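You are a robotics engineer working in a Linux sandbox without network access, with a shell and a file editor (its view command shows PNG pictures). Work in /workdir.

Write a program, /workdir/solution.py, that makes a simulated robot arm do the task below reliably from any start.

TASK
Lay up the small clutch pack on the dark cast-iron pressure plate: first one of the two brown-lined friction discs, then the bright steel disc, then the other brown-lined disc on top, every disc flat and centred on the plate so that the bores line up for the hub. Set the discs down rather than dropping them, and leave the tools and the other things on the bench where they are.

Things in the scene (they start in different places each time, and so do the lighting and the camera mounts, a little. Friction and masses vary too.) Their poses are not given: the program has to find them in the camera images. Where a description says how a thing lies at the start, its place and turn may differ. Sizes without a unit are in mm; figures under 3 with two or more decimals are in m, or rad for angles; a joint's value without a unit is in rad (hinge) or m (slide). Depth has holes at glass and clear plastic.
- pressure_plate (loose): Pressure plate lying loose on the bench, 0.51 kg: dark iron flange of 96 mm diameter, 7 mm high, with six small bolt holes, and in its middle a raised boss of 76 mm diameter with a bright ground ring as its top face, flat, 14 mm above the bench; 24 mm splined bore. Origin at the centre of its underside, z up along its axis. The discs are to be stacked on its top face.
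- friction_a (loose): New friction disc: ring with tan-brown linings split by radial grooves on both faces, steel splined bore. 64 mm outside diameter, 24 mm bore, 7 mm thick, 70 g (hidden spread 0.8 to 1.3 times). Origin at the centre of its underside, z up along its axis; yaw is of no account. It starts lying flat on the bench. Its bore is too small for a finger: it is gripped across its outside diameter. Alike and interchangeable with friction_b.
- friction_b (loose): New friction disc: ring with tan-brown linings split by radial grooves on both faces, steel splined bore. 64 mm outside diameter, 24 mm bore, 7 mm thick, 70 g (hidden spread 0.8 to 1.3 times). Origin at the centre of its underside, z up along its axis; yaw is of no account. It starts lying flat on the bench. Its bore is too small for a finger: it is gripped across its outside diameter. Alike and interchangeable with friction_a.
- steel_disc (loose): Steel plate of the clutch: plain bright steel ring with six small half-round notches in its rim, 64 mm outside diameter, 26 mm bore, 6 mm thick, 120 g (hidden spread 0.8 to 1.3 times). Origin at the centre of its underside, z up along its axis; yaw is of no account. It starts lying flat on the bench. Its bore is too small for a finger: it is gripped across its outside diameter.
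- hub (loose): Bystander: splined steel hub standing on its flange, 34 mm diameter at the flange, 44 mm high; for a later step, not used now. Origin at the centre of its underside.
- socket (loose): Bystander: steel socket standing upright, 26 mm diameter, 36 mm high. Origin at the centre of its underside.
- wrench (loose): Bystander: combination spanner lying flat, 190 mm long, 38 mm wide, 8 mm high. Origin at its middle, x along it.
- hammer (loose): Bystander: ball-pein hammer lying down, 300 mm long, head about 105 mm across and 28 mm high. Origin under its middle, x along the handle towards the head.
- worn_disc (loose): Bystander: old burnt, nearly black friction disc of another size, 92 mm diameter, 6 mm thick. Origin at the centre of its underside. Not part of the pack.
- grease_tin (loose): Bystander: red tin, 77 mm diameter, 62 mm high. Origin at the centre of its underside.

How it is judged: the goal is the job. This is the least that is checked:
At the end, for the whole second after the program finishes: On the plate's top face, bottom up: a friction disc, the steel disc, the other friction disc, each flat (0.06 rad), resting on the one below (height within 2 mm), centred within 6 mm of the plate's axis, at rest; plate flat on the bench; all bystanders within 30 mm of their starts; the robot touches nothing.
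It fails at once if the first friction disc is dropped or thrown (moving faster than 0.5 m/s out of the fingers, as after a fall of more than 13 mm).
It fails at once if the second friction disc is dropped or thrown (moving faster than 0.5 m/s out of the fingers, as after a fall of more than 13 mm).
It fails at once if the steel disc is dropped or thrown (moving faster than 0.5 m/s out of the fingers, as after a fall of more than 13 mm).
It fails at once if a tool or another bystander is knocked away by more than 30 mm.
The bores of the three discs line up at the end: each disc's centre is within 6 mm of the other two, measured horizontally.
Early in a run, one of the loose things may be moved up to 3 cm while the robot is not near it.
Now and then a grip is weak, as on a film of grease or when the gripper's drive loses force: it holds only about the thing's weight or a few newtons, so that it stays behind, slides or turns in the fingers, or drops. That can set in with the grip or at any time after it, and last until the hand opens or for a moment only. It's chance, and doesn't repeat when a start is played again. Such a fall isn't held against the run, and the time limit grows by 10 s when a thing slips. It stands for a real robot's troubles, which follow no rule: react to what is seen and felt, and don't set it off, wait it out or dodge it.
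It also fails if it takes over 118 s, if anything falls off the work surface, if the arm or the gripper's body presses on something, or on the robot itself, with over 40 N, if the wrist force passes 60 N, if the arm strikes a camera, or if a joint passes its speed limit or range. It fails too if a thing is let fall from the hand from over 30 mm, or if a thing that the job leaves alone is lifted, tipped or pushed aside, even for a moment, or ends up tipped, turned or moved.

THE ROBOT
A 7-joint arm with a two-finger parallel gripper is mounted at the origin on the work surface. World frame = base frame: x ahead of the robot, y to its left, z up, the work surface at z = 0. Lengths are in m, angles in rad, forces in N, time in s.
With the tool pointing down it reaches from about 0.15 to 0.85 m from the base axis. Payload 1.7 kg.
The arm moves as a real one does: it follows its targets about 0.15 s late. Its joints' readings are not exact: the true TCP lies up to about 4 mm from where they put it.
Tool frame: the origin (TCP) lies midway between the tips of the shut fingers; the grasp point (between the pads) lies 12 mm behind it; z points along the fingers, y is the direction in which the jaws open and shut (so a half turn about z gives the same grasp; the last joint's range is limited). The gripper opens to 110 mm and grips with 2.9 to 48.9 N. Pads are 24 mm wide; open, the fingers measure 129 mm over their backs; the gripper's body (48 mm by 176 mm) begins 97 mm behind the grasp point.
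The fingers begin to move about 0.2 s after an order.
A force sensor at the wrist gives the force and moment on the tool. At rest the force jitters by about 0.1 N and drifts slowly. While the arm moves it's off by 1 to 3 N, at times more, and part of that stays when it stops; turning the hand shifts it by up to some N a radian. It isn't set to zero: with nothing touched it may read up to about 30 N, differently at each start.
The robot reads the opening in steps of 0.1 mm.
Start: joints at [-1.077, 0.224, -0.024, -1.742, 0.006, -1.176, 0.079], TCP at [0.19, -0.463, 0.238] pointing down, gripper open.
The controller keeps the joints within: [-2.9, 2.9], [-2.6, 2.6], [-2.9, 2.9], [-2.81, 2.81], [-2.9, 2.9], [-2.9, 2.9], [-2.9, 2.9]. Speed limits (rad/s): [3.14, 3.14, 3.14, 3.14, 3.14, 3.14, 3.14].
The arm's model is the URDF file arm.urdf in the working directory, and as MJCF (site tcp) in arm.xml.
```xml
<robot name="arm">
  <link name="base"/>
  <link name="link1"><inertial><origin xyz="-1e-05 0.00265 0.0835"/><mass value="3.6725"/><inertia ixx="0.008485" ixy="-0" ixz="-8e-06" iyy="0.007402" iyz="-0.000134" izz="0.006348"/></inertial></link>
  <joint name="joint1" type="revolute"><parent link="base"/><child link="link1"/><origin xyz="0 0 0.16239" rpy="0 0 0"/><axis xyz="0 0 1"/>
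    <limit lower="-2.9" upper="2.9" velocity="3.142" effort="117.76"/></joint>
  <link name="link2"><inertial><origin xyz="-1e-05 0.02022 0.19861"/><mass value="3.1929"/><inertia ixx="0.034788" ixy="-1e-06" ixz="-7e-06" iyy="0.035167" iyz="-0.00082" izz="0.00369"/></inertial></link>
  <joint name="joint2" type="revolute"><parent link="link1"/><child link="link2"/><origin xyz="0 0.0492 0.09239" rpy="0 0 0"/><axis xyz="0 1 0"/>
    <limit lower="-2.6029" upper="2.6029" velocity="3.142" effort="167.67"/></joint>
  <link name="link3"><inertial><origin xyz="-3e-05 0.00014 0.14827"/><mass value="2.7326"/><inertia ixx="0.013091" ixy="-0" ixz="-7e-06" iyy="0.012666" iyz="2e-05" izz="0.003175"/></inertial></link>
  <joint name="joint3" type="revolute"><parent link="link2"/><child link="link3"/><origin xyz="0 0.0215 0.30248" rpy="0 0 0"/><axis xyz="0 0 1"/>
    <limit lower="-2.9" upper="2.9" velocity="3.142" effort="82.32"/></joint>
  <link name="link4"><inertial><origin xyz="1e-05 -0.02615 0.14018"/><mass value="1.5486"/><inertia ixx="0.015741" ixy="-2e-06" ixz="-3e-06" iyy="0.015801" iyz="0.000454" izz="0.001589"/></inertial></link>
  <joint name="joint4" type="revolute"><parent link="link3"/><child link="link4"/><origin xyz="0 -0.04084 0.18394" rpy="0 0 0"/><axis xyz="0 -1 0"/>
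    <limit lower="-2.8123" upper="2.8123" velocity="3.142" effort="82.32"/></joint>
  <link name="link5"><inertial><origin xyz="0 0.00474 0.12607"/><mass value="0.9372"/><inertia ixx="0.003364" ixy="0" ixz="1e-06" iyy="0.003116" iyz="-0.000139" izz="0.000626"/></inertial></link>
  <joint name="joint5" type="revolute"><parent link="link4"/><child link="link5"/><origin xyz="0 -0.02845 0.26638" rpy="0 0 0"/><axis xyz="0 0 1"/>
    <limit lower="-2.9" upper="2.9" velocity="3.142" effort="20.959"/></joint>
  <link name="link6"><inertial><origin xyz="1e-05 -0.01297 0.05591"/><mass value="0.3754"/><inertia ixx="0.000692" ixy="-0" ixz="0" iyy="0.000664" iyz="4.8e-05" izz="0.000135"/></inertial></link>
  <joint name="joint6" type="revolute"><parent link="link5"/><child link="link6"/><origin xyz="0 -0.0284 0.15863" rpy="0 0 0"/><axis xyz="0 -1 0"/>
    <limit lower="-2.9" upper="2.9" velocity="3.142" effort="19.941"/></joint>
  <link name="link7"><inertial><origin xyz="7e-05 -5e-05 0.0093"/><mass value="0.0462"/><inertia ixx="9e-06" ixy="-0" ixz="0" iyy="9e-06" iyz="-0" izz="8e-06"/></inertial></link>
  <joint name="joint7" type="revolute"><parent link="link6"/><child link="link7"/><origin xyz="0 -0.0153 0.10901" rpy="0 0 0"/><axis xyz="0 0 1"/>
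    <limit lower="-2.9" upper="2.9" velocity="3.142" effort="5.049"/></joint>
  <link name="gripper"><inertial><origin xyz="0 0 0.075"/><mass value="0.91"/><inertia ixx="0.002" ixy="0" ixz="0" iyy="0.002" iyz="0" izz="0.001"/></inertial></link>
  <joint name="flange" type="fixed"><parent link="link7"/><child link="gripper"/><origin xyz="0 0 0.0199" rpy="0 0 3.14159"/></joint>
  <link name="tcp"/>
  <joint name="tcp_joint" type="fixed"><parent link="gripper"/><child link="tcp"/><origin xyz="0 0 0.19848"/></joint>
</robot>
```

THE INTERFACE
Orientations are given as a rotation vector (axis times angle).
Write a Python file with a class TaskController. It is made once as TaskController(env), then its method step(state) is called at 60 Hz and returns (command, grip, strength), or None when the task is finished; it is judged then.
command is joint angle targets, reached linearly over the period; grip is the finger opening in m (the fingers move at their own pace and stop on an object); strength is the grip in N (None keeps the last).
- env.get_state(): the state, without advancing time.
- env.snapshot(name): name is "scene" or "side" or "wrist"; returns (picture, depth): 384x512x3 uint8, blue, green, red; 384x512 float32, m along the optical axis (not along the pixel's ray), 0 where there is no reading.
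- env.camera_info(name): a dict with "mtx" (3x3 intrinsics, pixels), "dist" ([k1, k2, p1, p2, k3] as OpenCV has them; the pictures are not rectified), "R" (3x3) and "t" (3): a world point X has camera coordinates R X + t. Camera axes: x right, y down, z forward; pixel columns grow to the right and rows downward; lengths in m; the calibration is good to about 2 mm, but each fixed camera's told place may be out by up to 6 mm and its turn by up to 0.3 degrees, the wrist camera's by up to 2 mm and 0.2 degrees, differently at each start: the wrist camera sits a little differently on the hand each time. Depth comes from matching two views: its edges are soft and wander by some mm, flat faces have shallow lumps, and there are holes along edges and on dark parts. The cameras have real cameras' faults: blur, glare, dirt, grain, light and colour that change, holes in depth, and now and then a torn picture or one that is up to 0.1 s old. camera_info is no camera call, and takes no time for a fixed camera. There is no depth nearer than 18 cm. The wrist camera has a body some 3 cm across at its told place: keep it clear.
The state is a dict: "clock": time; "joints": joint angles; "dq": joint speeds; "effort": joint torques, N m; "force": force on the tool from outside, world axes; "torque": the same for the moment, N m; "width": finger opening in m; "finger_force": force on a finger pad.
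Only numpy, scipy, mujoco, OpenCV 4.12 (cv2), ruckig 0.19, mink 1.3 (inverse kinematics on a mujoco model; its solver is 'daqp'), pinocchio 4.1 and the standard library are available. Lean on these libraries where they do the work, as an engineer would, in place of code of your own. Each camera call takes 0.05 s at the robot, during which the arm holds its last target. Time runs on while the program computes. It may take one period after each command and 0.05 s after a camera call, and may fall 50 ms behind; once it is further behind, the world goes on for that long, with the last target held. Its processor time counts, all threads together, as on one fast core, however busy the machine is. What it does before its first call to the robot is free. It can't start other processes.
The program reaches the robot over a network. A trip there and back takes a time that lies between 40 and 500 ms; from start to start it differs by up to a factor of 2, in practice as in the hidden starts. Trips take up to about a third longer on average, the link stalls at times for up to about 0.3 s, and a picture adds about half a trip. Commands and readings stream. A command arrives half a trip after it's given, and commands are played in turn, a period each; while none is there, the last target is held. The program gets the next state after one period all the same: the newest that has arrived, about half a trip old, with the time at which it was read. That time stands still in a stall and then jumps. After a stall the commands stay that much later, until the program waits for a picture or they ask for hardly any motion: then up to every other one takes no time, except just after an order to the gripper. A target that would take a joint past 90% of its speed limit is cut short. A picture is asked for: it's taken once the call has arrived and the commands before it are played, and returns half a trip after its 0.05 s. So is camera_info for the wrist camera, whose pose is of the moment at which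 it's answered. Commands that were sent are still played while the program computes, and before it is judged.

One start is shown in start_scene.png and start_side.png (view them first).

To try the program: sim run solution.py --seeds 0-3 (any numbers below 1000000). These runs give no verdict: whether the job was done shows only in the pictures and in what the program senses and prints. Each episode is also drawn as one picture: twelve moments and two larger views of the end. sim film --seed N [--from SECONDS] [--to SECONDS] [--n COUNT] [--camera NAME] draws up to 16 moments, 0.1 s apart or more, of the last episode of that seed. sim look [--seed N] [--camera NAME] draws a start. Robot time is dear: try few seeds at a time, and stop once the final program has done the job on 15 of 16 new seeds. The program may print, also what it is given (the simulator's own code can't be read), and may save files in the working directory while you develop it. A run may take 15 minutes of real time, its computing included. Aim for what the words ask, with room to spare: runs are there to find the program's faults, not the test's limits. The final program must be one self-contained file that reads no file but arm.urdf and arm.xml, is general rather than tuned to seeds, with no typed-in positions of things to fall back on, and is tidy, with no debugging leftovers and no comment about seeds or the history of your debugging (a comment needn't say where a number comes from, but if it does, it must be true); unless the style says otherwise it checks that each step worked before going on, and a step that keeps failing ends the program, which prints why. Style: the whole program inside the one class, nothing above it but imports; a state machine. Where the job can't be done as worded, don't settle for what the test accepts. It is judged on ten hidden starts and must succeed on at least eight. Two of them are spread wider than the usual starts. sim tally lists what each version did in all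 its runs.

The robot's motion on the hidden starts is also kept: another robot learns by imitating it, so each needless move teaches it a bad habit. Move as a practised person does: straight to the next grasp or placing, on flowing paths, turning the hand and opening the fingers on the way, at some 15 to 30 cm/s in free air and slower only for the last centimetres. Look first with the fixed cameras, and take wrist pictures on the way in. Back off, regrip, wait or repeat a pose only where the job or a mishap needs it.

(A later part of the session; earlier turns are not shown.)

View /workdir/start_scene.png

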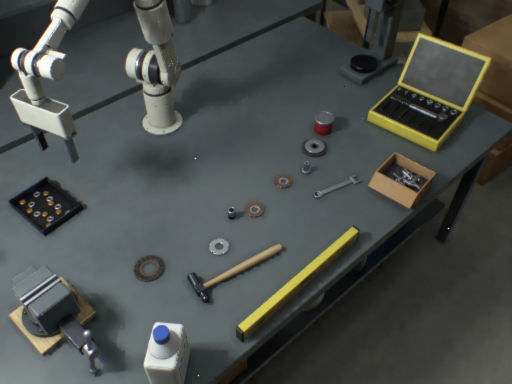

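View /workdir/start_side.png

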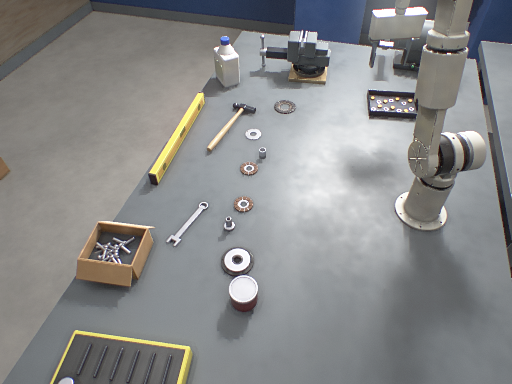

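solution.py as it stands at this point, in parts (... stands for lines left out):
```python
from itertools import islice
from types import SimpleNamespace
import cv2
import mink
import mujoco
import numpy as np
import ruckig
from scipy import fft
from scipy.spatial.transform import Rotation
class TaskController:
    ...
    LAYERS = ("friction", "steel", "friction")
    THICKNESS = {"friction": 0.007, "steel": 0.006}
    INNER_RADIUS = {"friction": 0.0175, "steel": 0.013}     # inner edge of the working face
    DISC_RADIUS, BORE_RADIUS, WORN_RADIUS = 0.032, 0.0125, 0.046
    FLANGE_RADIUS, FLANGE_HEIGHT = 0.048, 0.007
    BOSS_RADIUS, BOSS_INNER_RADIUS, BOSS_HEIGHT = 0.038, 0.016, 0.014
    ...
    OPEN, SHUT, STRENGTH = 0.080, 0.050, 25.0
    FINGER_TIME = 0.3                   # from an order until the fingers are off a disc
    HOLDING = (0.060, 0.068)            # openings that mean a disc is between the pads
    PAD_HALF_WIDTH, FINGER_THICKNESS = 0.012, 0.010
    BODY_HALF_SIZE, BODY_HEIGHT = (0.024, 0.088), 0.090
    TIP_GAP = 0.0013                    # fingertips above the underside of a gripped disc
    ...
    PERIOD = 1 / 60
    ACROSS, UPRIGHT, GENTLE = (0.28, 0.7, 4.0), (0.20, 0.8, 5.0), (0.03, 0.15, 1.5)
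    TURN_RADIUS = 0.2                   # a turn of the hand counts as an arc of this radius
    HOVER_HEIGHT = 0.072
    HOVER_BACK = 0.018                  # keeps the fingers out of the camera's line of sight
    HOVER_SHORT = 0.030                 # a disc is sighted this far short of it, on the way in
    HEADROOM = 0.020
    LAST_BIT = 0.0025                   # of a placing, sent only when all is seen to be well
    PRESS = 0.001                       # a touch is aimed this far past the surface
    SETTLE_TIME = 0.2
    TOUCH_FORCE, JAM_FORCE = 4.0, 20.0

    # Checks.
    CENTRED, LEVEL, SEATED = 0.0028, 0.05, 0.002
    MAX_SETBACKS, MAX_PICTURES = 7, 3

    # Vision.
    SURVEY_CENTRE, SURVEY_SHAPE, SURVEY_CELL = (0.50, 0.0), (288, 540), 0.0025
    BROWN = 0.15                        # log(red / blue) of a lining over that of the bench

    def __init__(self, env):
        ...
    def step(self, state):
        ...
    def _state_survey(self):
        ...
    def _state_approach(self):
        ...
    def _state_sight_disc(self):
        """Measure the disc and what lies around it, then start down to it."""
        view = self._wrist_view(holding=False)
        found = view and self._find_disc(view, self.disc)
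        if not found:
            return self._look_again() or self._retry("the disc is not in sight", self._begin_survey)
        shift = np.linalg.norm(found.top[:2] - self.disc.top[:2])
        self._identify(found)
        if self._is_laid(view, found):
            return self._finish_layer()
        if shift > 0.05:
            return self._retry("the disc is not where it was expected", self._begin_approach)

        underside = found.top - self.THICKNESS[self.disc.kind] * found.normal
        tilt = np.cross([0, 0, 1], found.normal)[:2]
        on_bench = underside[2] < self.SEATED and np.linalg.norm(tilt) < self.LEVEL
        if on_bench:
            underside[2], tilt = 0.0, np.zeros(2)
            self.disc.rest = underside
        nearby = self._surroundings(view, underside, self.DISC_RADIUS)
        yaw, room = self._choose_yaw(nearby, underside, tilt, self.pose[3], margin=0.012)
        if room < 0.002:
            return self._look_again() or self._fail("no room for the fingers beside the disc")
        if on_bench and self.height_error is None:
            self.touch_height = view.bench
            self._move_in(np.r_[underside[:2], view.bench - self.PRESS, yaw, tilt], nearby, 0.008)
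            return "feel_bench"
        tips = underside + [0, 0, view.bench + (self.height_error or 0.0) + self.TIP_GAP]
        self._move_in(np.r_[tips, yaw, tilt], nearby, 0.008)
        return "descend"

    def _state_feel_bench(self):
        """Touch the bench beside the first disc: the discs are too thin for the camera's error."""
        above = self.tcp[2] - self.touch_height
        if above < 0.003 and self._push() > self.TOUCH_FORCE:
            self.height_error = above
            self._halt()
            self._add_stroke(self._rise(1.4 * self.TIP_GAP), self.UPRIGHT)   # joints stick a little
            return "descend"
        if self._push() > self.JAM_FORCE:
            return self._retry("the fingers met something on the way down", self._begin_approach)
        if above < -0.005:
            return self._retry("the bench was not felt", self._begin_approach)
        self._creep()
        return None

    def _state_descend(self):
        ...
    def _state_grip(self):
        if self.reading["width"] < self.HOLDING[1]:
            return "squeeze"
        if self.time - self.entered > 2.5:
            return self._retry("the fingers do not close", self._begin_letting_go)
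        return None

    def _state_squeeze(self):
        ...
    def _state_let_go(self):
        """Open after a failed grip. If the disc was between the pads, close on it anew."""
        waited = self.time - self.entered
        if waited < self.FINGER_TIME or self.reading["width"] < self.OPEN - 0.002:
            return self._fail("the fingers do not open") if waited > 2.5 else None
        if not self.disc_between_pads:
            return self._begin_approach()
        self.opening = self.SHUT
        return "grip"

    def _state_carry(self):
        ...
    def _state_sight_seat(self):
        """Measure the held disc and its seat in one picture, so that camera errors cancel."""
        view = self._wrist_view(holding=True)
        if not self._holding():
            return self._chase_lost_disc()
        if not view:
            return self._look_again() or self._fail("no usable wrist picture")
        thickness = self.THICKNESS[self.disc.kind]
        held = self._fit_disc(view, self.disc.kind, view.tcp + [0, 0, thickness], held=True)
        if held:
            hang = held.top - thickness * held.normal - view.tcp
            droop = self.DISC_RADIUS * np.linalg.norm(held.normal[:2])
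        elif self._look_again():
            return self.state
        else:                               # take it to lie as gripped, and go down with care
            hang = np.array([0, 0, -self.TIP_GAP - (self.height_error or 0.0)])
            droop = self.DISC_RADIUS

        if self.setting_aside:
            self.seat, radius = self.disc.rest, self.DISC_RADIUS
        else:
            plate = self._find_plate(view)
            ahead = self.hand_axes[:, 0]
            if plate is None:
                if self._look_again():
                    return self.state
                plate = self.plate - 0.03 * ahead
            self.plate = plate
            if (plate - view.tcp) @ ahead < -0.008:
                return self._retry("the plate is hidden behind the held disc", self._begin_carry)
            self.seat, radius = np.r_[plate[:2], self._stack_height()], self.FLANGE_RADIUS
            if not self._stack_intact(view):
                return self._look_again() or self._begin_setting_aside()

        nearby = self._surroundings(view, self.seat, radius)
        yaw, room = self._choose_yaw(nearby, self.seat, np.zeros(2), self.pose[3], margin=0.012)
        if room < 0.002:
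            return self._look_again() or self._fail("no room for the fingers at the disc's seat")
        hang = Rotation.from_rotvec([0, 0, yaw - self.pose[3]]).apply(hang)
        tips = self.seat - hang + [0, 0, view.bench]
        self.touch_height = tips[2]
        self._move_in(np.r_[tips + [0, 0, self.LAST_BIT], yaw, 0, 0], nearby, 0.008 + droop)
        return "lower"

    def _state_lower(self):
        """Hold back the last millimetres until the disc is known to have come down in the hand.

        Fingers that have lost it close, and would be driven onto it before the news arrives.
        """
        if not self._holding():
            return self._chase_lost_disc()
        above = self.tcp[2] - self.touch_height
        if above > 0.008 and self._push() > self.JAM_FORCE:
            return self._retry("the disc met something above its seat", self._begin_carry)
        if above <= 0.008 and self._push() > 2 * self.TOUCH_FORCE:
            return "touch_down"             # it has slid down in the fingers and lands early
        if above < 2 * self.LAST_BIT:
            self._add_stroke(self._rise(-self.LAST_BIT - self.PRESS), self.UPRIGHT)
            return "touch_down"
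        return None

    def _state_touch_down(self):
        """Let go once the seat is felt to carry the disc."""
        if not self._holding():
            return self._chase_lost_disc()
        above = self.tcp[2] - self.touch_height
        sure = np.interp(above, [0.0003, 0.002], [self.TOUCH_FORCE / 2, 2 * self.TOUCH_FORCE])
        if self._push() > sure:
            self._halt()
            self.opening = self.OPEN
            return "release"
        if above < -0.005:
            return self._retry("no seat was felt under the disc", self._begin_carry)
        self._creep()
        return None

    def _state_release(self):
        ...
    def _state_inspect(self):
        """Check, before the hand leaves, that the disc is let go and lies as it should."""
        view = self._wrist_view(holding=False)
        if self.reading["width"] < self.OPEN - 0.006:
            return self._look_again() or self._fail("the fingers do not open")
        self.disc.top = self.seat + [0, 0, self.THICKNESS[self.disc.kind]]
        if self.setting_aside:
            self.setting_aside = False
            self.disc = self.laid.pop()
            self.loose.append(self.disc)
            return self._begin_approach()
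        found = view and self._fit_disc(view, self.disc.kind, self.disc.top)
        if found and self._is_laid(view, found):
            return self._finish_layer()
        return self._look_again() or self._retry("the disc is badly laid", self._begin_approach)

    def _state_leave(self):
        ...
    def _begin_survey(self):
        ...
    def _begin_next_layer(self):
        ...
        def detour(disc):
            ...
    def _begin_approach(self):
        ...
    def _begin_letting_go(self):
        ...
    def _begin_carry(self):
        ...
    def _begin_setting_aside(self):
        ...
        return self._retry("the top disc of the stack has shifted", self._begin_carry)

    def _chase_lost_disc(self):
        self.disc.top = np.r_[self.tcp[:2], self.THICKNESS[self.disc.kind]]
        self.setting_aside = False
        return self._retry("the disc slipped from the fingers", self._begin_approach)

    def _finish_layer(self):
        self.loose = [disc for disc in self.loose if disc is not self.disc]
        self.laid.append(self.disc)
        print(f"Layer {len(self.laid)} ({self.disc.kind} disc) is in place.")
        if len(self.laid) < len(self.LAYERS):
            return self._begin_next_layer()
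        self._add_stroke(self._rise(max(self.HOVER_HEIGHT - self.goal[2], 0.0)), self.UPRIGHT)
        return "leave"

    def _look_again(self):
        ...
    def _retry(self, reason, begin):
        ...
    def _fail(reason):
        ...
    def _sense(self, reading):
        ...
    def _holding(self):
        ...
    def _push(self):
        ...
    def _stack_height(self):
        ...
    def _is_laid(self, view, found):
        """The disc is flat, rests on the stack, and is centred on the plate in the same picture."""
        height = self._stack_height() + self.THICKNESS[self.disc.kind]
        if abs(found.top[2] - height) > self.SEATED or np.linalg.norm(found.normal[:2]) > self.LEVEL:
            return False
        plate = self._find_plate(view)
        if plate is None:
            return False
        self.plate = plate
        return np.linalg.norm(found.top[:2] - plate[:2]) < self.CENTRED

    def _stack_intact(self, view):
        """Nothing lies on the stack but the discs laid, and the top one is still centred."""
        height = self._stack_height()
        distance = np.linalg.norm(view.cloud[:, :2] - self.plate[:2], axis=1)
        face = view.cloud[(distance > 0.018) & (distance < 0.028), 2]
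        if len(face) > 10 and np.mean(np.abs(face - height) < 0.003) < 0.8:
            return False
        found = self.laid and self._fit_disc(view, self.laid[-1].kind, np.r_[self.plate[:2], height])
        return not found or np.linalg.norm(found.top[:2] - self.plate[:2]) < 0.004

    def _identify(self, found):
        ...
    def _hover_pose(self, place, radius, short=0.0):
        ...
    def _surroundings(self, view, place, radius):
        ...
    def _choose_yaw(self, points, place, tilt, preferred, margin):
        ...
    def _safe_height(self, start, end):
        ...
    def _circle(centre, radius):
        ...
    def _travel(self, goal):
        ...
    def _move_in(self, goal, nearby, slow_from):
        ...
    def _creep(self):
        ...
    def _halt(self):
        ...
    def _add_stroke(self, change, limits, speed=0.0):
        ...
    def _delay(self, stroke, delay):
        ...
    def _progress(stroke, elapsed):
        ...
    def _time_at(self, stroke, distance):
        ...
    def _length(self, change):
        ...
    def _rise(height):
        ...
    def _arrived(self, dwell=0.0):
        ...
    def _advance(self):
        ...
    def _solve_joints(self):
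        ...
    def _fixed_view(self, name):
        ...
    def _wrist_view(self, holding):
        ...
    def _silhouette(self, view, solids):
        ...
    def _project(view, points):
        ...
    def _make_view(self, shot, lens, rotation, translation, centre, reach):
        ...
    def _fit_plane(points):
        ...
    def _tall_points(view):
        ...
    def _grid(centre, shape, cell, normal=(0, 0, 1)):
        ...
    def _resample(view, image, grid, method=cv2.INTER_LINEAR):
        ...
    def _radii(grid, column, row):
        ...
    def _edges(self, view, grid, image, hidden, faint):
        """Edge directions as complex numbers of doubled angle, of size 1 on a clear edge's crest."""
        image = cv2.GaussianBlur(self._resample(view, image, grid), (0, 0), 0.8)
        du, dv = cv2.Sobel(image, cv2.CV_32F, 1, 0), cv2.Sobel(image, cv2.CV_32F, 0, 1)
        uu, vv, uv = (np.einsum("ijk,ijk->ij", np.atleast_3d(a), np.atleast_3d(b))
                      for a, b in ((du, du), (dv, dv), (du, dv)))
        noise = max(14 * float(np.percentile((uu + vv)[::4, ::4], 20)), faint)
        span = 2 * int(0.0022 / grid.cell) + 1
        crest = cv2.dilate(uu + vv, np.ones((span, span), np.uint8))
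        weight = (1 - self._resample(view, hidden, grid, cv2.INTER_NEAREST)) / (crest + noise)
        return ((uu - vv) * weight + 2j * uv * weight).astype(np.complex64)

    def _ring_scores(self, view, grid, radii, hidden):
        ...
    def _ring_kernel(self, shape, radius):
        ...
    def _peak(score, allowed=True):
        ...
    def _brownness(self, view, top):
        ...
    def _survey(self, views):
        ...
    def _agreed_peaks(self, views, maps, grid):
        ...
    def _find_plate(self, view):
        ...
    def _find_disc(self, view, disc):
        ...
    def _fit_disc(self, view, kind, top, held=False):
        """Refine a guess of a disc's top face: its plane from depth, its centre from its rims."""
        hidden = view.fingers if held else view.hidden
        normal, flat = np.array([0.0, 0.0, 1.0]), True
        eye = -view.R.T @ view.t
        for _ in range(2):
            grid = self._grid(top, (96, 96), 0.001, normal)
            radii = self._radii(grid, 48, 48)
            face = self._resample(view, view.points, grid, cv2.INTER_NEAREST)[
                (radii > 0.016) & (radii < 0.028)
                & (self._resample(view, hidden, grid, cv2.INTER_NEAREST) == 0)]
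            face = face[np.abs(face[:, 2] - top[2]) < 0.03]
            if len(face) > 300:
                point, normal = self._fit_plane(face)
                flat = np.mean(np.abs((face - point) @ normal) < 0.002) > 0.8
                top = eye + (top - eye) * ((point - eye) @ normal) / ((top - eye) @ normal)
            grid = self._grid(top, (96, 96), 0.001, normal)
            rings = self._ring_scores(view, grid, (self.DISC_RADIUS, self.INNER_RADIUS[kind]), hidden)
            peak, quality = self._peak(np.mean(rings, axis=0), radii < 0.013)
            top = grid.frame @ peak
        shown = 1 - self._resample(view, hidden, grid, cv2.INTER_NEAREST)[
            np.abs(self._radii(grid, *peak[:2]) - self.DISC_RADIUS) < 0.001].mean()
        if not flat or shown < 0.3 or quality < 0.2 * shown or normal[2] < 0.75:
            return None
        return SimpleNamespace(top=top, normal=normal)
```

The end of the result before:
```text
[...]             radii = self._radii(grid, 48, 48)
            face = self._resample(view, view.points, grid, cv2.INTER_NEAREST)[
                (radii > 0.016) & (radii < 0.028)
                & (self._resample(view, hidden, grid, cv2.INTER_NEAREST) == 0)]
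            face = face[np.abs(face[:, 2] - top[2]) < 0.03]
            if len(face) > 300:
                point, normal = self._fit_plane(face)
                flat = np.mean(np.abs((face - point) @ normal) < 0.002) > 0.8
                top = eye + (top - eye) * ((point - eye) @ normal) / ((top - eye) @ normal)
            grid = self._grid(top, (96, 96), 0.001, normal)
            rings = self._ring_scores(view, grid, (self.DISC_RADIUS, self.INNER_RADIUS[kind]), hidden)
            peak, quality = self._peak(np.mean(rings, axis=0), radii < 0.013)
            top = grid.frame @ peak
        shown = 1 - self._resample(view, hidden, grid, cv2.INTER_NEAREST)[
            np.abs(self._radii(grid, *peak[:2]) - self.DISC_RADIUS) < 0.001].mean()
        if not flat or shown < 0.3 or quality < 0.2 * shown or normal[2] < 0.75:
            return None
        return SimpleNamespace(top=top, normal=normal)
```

```bash
cd /workdir; python3 - <<'E'
s=open('solution.py').read()
def rep(a,b,n=1):
    global s
    assert s.count(a)==n,(a,s.count(a)); s=s.replace(a,b)
rep('''            ahead = self.hand_axes[:, 0]
            if plate is None:
                if self._look_again():
                    return self.state
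                plate = self.plate - 0.03 * ahead
            self.plate = plate
            if (plate - view.tcp) @ ahead < -0.008:
''','''            if plate is None and self._look_again():
                return self.state
            ahead = self.hand_axes[:, 0]
            self.plate = self.plate - 0.03 * ahead if plate is None else plate
            if plate is None or (plate - view.tcp) @ ahead < -0.008:
''')
rep("        if above < -0.005:\n","        if above < -0.005 or self._arrived(self.PATIENCE):\n",2)
rep('''        if above > 0.008 and self._push() > self.JAM_FORCE:
''','''        if (above > 0.008 and self._push() > self.JAM_FORCE) or self._arrived(self.PATIENCE):
''')
rep("self.time - self.entered > 2.5","self.time - self.entered > self.PATIENCE")
rep("if waited > 2.5 else","if waited > self.PATIENCE else")
rep("    MAX_SETBACKS,","    PATIENCE = 3.0                      # the longest wait for the arm or the fingers\n    MAX_SETBACKS,")
rep('''        if abs(found.top[2] - height) > self.SEATED or np.linalg.norm(found.normal[:2]) > self.LEVEL:
''','''        tilt = np.linalg.norm(found.normal[:2])
        if abs(found.top[2] - height) > self.SEATED or tilt > self.LEVEL:
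''')
rep('''        found = self.laid and self._fit_disc(view, self.laid[-1].kind, np.r_[self.plate[:2], height])
''','''        top = np.r_[self.plate[:2], height]
        found = self.laid and self._fit_disc(view, self.laid[-1].kind, top)
''')
rep('"""Edge directions as complex numbers of doubled angle, of size 1 on a clear edge\'s crest."""','"""Edge directions as complex numbers of doubled angle, of size 1 on a clear edge."""')
rep('''            rings = self._ring_scores(view, grid, (self.DISC_RADIUS, self.INNER_RADIUS[kind]), hidden)
''','''            rings = self._ring_scores(view, grid, rims, hidden)
''')
rep('''        normal, flat = np.array''','''        rims = (self.DISC_RADIUS, self.INNER_RADIUS[kind])
        normal, flat = np.array''')
rep("self._finish_layer()","self._finish_layer(found)",2)
rep("def _finish_layer(self):","def _finish_layer(self, found):")
rep('''        print(f"Layer {len(self.laid)} ({self.disc.kind} disc) is in place.")
''','''        offset = np.linalg.norm(found.top[:2] - self.plate[:2])
        print(f"Layer {len(self.laid)}, {self.disc.kind}: {1000 * offset:.1f} mm off the axis, "
              f"its top {1000 * found.top[2]:.1f} mm above the bench.")
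''')
open('solution.py','w').write(s)
E
awk 'length>100{print FILENAME": "FNR": "length}' solution.py; sed -n 318,640p solution.py
```

```bash
cd /workdir; sim run solution.py --seeds 100-103
```

```text

    def _state_leave(self):
        if self._arrived():
            print("The clutch pack is laid up.")
            return "done"
        return None

    # ------------------------------------------------------------------ transitions

    def _begin_survey(self):
        self._travel(self.lookout)
        return "survey"

    def _begin_next_layer(self):
        """Of the discs that fit, take the one that makes for the shortest way in all."""
        def detour(disc):
            return (np.linalg.norm(disc.top[:2] - self.pose[:2])
                    - np.linalg.norm(disc.top[:2] - self.plate[:2]))
        kind = self.LAYERS[len(self.laid)]
        self.disc = min((disc for disc in self.loose if disc.kind == kind), key=detour)
        return self._begin_approach()

    def _begin_approach(self):
        self.opening = self.OPEN
        place = np.r_[self.disc.top[:2], 0.0]
        self._travel(self._hover_pose(place, self.DISC_RADIUS, self.HOVER_SHORT))
        return "approach"

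    def _begin_letting_go(self):
        self.disc_between_pads, self.opening = self._holding(), self.OPEN
        if not self.disc_between_pads:
            self.height_error = None
        return "let_go"

    def _begin_carry(self):
        if self.setting_aside:
            self._travel(self._hover_pose(self.disc.rest, self.DISC_RADIUS))
        else:
            self._travel(self._hover_pose(self.plate, self.FLANGE_RADIUS))
        return "carry"

    def _begin_setting_aside(self):
        """Put the held disc back on the bench, to free the hand for the disturbed one."""
        if not self.laid or self.disc.rest is None:
            return self._fail("the top of the stack is not clear")
        self.setting_aside = True
        return self._retry("the top disc of the stack has shifted", self._begin_carry)

    def _chase_lost_disc(self):
        self.disc.top = np.r_[self.tcp[:2], self.THICKNESS[self.disc.kind]]
        self.setting_aside = False
        return self._retry("the disc slipped from the fingers", self._begin_approach)

    def _finish_layer(self, found):
        self.loose = [disc for disc in self.loose if disc is not self.disc]
        self.laid.append(self.disc)
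        offset = np.linalg.norm(found.top[:2] - self.plate[:2])
        print(f"Layer {len(self.laid)}, {self.disc.kind}: {1000 * offset:.1f} mm off the axis, "
              f"its top {1000 * found.top[2]:.1f} mm above the bench.")
        if len(self.laid) < len(self.LAYERS):
            return self._begin_next_layer()
        self._add_stroke(self._rise(max(self.HOVER_HEIGHT - self.goal[2], 0.0)), self.UPRIGHT)
        return "leave"

    def _look_again(self):
        """Stay in the present state for another picture, while any are left."""
        self.pictures += 1
        return self.state if self.pictures < self.MAX_PICTURES else None

    def _retry(self, reason, begin):
        self.setbacks += 1
        if self.setbacks > self.MAX_SETBACKS:
            return self._fail(reason + ", after too many setbacks")
        print(f"Trying again: {reason}.")
        self._halt()
        return begin()

    @staticmethod
    def _fail(reason):
        print(f"Giving up: {reason}.")
        return "failed"

    # ------------------------------------------------------------------ senses and checks

    def _sense(self, reading):
        self.reading = reading
        self.sensed_arm.update(reading["joints"])
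        hand = self.sensed_arm.get_transform_frame_to_world("tcp", "site").as_matrix()
        self.tcp, self.hand_axes = hand[:3, 3], hand[:3, :3]

    def _holding(self):
        return self.HOLDING[0] < self.reading["width"] < self.HOLDING[1]

    def _push(self):
        """Upward force on the hand since it started down."""
        return self.reading["force"][2] - self.free_force

    def _stack_height(self):
        return self.BOSS_HEIGHT + sum(self.THICKNESS[disc.kind] for disc in self.laid)

    def _is_laid(self, view, found):
        """The disc is flat, rests on the stack, and is centred on the plate in the same picture."""
        height = self._stack_height() + self.THICKNESS[self.disc.kind]
        tilt = np.linalg.norm(found.normal[:2])
        if abs(found.top[2] - height) > self.SEATED or tilt > self.LEVEL:
            return False
        plate = self._find_plate(view)
        if plate is None:
            return False
        self.plate = plate
        return np.linalg.norm(found.top[:2] - plate[:2]) < self.CENTRED

    def _stack_intact(self, view):
        """Nothing lies on the stack but the discs laid, and the top one is still centred."""
        height = self._stack_height()
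        distance = np.linalg.norm(view.cloud[:, :2] - self.plate[:2], axis=1)
        face = view.cloud[(distance > 0.018) & (distance < 0.028), 2]
        if len(face) > 10 and np.mean(np.abs(face - height) < 0.003) < 0.8:
            return False
        top = np.r_[self.plate[:2], height]
        found = self.laid and self._fit_disc(view, self.laid[-1].kind, top)
        return not found or np.linalg.norm(found.top[:2] - self.plate[:2]) < 0.004

    def _identify(self, found):
        """Note where the disc lies. If its twin was found, the two trade their records."""
        for twin in self.loose:
            if twin is not self.disc and twin.kind == self.disc.kind:
                if np.linalg.norm(twin.top - found.top) < 0.025:
                    twin.top = self.disc.top
        self.disc.top = found.top

    # ------------------------------------------------------------------ grasp planning

    def _hover_pose(self, place, radius, short=0.0):
        """The pose for the wrist picture of `place`, already turned to clear its neighbours."""
        rims = [(disc.top, self.DISC_RADIUS) for disc in self.loose if disc is not self.disc]
        rims.append((np.r_[self.plate[:2], self.FLANGE_HEIGHT], self.FLANGE_RADIUS))
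        points = np.vstack([self.obstacles] + [self._circle(*rim) for rim in rims])
        distance = np.linalg.norm(points[:, :2] - place[:2], axis=1)
        points = points[(distance > radius + 0.004) & (distance < 0.14)]
        yaw, _ = self._choose_yaw(points, place, np.zeros(2), np.arctan2(place[1], place[0]), 0.022)
        ahead, aside = np.array([[np.cos(yaw), np.sin(yaw)], [-np.sin(yaw), np.cos(yaw)]])
        short = np.clip((place[:2] - self.goal[:2]) @ aside, -short, short)
        xy = place[:2] - self.HOVER_BACK * ahead - short * aside
        return np.r_[xy, self._safe_height(xy, xy), yaw, 0.0, 0.0]

    def _surroundings(self, view, place, radius):
        """Points around a part; where the wrist camera is blind, those of the fixed cameras."""
        known = self.obstacles[np.linalg.norm(self.obstacles[:, :2] - place[:2], axis=1) < 0.14]
        columns, rows = np.clip(self._project(view, known), 0, np.add(view.depth.shape[::-1], -1)).T
        blind = (view.hidden[rows, columns] > 0) | (view.depth[rows, columns] == 0)
        points = np.vstack([view.cloud, known[blind & (known[:, 2] > 0.025)]])
        distance = np.linalg.norm(points[:, :2] - place[:2], axis=1)
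        return points[(distance > radius + 0.004) & (distance < 0.14)]

    def _choose_yaw(self, points, place, tilt, preferred, margin):
        """The least turn that leaves the hand `margin` of room; returns (yaw, room)."""
        local = Rotation.from_rotvec(np.r_[tilt, 0.0]).inv().apply(points - place).reshape(-1, 3)
        local = local[local[:, 2] > 0.0025]
        yaws = np.arctan2(place[1], place[0]) + np.linspace(-1.6, 1.6, 33)
        yaws = np.r_[preferred, yaws]
        cos, sin = np.cos(yaws)[:, None], np.sin(yaws)[:, None]
        along = np.abs(cos * local[:, 0] + sin * local[:, 1])
        across = np.abs(cos * local[:, 1] - sin * local[:, 0])
        tall = local[:, 2] > self.BODY_HEIGHT
        along -= np.where(tall, self.BODY_HALF_SIZE[0], self.PAD_HALF_WIDTH)
        across -= np.where(tall, self.BODY_HALF_SIZE[1], self.OPEN / 2 + self.FINGER_THICKNESS)
        room = np.hypot(np.maximum(along, 0), np.maximum(across, 0)).min(axis=1, initial=margin)
        best = np.argmin(np.abs(yaws - preferred) + 6 * (1 - room / margin) ** 2)
        return yaws[best], room[best]

    def _safe_height(self, start, end):
        """The height at which the hand and a disc clear everything between two places."""
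        way = end - start
        offset = self.obstacles[:, :2] - start
        share = np.clip(offset @ way / max(way @ way, 1e-9), 0, 1)
        near = np.linalg.norm(offset - share[:, None] * way, axis=1) < 0.09
        return max(self.obstacles[near, 2].max(initial=0) + self.HEADROOM, self.HOVER_HEIGHT)

    @staticmethod
    def _circle(centre, radius):
        angles = np.linspace(0, 2 * np.pi, 36, endpoint=False)
        return centre + radius * np.c_[np.cos(angles), np.sin(angles), np.zeros_like(angles)]

    # ------------------------------------------------------------------ motion
    # A move is a sum of straight, jerk-limited strokes that overlap in time and so round
    # off each other's corners. `goal` is where the hand will be when all have run out.

    def _travel(self, goal):
        """Rise clear of the neighbours and swing over to `goal`."""
        start = self.goal.copy()
        safe = self._safe_height(start[:2], goal[:2])
        cruise, lead_in = max(safe, goal[2]), 0.0
        if start[2] < safe - 0.002:
            rise = self._add_stroke(self._rise(cruise - start[2]), self.UPRIGHT)
            lead_in = self._time_at(rise, self.clear_height - start[2])
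        level = goal + self._rise(cruise - goal[2])
        swing = self._add_stroke(level - self.goal, self.ACROSS)
        self._delay(swing, lead_in - self._time_at(swing, 0.003))
        sink = self._add_stroke(goal - level, self.UPRIGHT)
        self._delay(sink, swing.start - self.time + self._time_at(swing, swing.length - 0.02))

    def _move_in(self, goal, nearby, slow_from):
        """Curve down to `goal`: lined up before the hand is among things, slow at the end."""
        self.free_force = self.reading["force"][2]
        start = self.goal.copy()
        near = np.linalg.norm(nearby[:, :2] - goal[:2], axis=1) < 0.10
        self.clear_height = max(nearby[near, 2].max(initial=0) + 0.010, goal[2] + 0.020)
        align = self._add_stroke(goal - start - self._rise(goal[2] - start[2]), self.ACROSS)
        drop = self._add_stroke(self._rise(goal[2] + slow_from - start[2]), self.UPRIGHT)
        self._delay(drop, self._time_at(align, align.length - 0.002)
                    - self._time_at(drop, start[2] - self.clear_height))
        ease = self._add_stroke(self._rise(-slow_from), self.GENTLE)
        self._delay(ease, drop.start - self.time + drop.duration - 0.3)

    def _creep(self):
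        """Go on down, never far ahead of the arm: this bounds the force whatever the delay."""
        if self._arrived() and self.goal[2] > self.tcp[2] - 0.002:
            self.goal[2] -= 0.008 * self.PERIOD

    def _halt(self):
        """Brake on the present course, and stop pressing if the hand is held up."""
        self.strokes, self.goal, self.arrival = [], self.pose.copy(), self.time
        speed = self._length(self.velocity)
        if speed > 2 * self.GENTLE[0]:
            deceleration = 2.0
            coast = self.velocity * speed / (2 * deceleration) * 1.001
            self._add_stroke(coast, (speed, deceleration, np.inf), speed)
        elif self.state in ("feel_bench", "descend", "lower", "touch_down"):
            self.goal[2] += np.clip(self.tcp[2] + 0.0004 - self.goal[2], 0.0, 0.006)

    def _add_stroke(self, change, limits, speed=0.0):
        length = self._length(change)
        task, profile = ruckig.InputParameter(1), ruckig.Trajectory(1)
        task.current_position, task.current_velocity, task.target_position = [0], [speed], [length]
        task.max_velocity, task.max_acceleration, task.max_jerk = ([limit] for limit in limits)
        ruckig.Ruckig(1).calculate(task, profile)
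        stroke = SimpleNamespace(direction=change / max(length, 1e-12), length=length,
                                 profile=profile, start=self.time, duration=profile.duration)
        self.strokes.append(stroke)
        self.goal = self.goal + change
        self._delay(stroke, 0.0)
        return stroke

    def _delay(self, stroke, delay):
        stroke.start = self.time + max(delay, 0.0)
        self.arrival = max(self.arrival, stroke.start + stroke.duration)

    @staticmethod
    def _progress(stroke, elapsed):
        return stroke.profile.at_time(min(max(elapsed, 0.0), stroke.duration))[0][0]

    def _time_at(self, stroke, distance):
        times = np.linspace(0, stroke.duration, 40)
        return np.interp(distance, [self._progress(stroke, t) for t in times], times)

    def _length(self, change):
        return max(np.linalg.norm(change[:3]), self.TURN_RADIUS * np.linalg.norm(change[3:]))

    @staticmethod
    def _rise(height):
        return np.array([0, 0, height, 0, 0, 0.0])

    def _arrived(self, dwell=0.0):
        return self.time >= self.arrival + dwell

    def _advance(self):
        self.time += self.PERIOD
        self.strokes = [s for s in self.strokes if self.time < s.start + s.duration]
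        pose = self.goal - sum(s.direction * (s.length - self._progress(s, self.time - s.start))
                               for s in self.strokes)
        self.velocity, self.pose = (pose - self.pose) / self.PERIOD, pose

    def _solve_joints(self):
        axes = (Rotation.from_rotvec([*self.pose[4:], 0.0])
                * Rotation.from_euler("xz", [np.pi, self.pose[3]])).as_matrix()
        self.hand_task.set_target(
            mink.SE3.from_rotation_and_translation(mink.SO3.from_matrix(axes), self.pose[:3]))
        for _ in range(2):
            change = mink.solve_ik(self.target_arm, [self.hand_task, self.posture_task], 1.0,
                                   "daqp", damping=1e-5, limits=self.ik_limits)
            self.target_arm.integrate_inplace(change, 1.0)
        return self.target_arm.q

    # ------------------------------------------------------------------ pictures

    def _fixed_view(self, name):
        lens = self.env.camera_info(name)
        view = self._make_view(self.env.snapshot(name), lens, lens["R"], lens["t"],
                               self.SURVEY_CENTRE, 0.35)
        if view:
            view.hidden = (view.points[..., 2] > 0.035).astype(np.uint8)
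            view.relief = None              # too coarse to show a disc's rim
        return view

    def _wrist_view(self, holding):
        """A wrist picture with the hand masked out; None if it is of no use."""
        shot = self.env.snapshot("wrist")
        self._sense(self.env.get_state())
        rotation = self.wrist_mount[0] @ self.hand_axes.T
        view = self._make_view(shot, self.wrist_lens, rotation,
                               self.wrist_mount[1] - rotation @ self.tcp, self.tcp[:2], 0.2)
        if not view or np.abs(self.reading["dq"]).max() > 0.05:
            return None
        view.tcp = self.tcp - [0, 0, view.bench]
        inner = self.reading["width"] / 2
        finger = np.array([(x, y, z) for x in (-self.PAD_HALF_WIDTH, self.PAD_HALF_WIDTH)
                           for y in (inner, inner + self.FINGER_THICKNESS) for z in (0, -0.11)])
        view.fingers = self._silhouette(view, [finger, finger * [1, -1, 1]])
        view.hidden = view.fingers
        if holding:
            disc = np.vstack([self._circle([0, 0, z], self.DISC_RADIUS) for z in (0.004, -0.008)])
            view.hidden = view.fingers | self._silhouette(view, [disc])
        view.relief = np.nan_to_num(view.points[..., 2])
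        view.holes = cv2.dilate((view.depth == 0).astype(np.uint8), np.ones((5, 5), np.uint8))
        usable = (view.hidden == 0) & (view.depth > 0)
        view.cloud = view.points[::2, ::2][usable[::2, ::2]]
        return view

    def _silhouette(self, view, solids):
        """Mask of convex solids given in the tool frame, with a margin."""
        mask = np.zeros(view.depth.shape, np.uint8)
        for corners in solids:
```

```text
seed 100: ran (34.78 s, 0.05 s of it while the program computed)
  peaks (forces smoothed over 0.04 s; joint_speed as a share of its limit): {'wrist_N': 9.73, 'joint_speed': 0.22}
  printed:
    Layer 1, friction: 0.0 mm off the axis, its top 20.8 mm above the bench.
    Layer 2, steel: 0.7 mm off the axis, its top 27.0 mm above the bench.
    Layer 3, friction: 0.1 mm off the axis, its top 33.7 mm above the bench.
    The clutch pack is laid up.
seed 101: ran (34.18 s, 0.09 s of it while the program computed)
  peaks (forces smoothed over 0.04 s; joint_speed as a share of its limit): {'wrist_N': 18.44, 'joint_speed': 0.25}
  printed:
    Layer 1, friction: 0.2 mm off the axis, its top 21.0 mm above the bench.
    Layer 2, steel: 0.3 mm off the axis, its top 27.1 mm above the bench.
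    Layer 3, friction: 0.5 mm off the axis, its top 33.9 mm above the bench.
    The clutch pack is laid up.
seed 102: ran (35.02 s, 0.12 s of it while the program computed)
  peaks (forces smoothed over 0.04 s; joint_speed as a share of its limit): {'wrist_N': 12.46, 'joint_speed': 0.26}
  printed:
    Layer 1, friction: 0.4 mm off the axis, its top 20.8 mm above the bench.
    Layer 2, steel: 1.2 mm off the axis, its top 27.0 mm above the bench.
    Layer 3, friction: 0.9 mm off the axis, its top 33.8 mm above the bench.
    The clutch pack is laid up.
seed 103: ran (32.4 s, 0.12 s of it while the program computed)
  peaks (forces smoothed over 0.04 s; joint_speed as a share of its limit): {'wrist_N': 17.41, 'joint_speed': 0.19}
  printed:
    Layer 1, friction: 0.7 mm off the axis, its top 20.9 mm above the bench.
    Layer 2, steel: 0.6 mm off the axis, its top 27.0 mm above the bench.
    Layer 3, friction: 0.4 mm off the axis, its top 33.8 mm above the bench.
    The clutch pack is laid up.
seed 100 drawn, picture: /workdir/pics/film_53_100.png
seed 101 drawn, picture: /workdir/pics/film_53_101.png
seed 102 drawn, picture: /workdir/pics/film_53_102.png
seed 103 drawn, picture: /workdir/pics/film_53_103.png
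4 run
```

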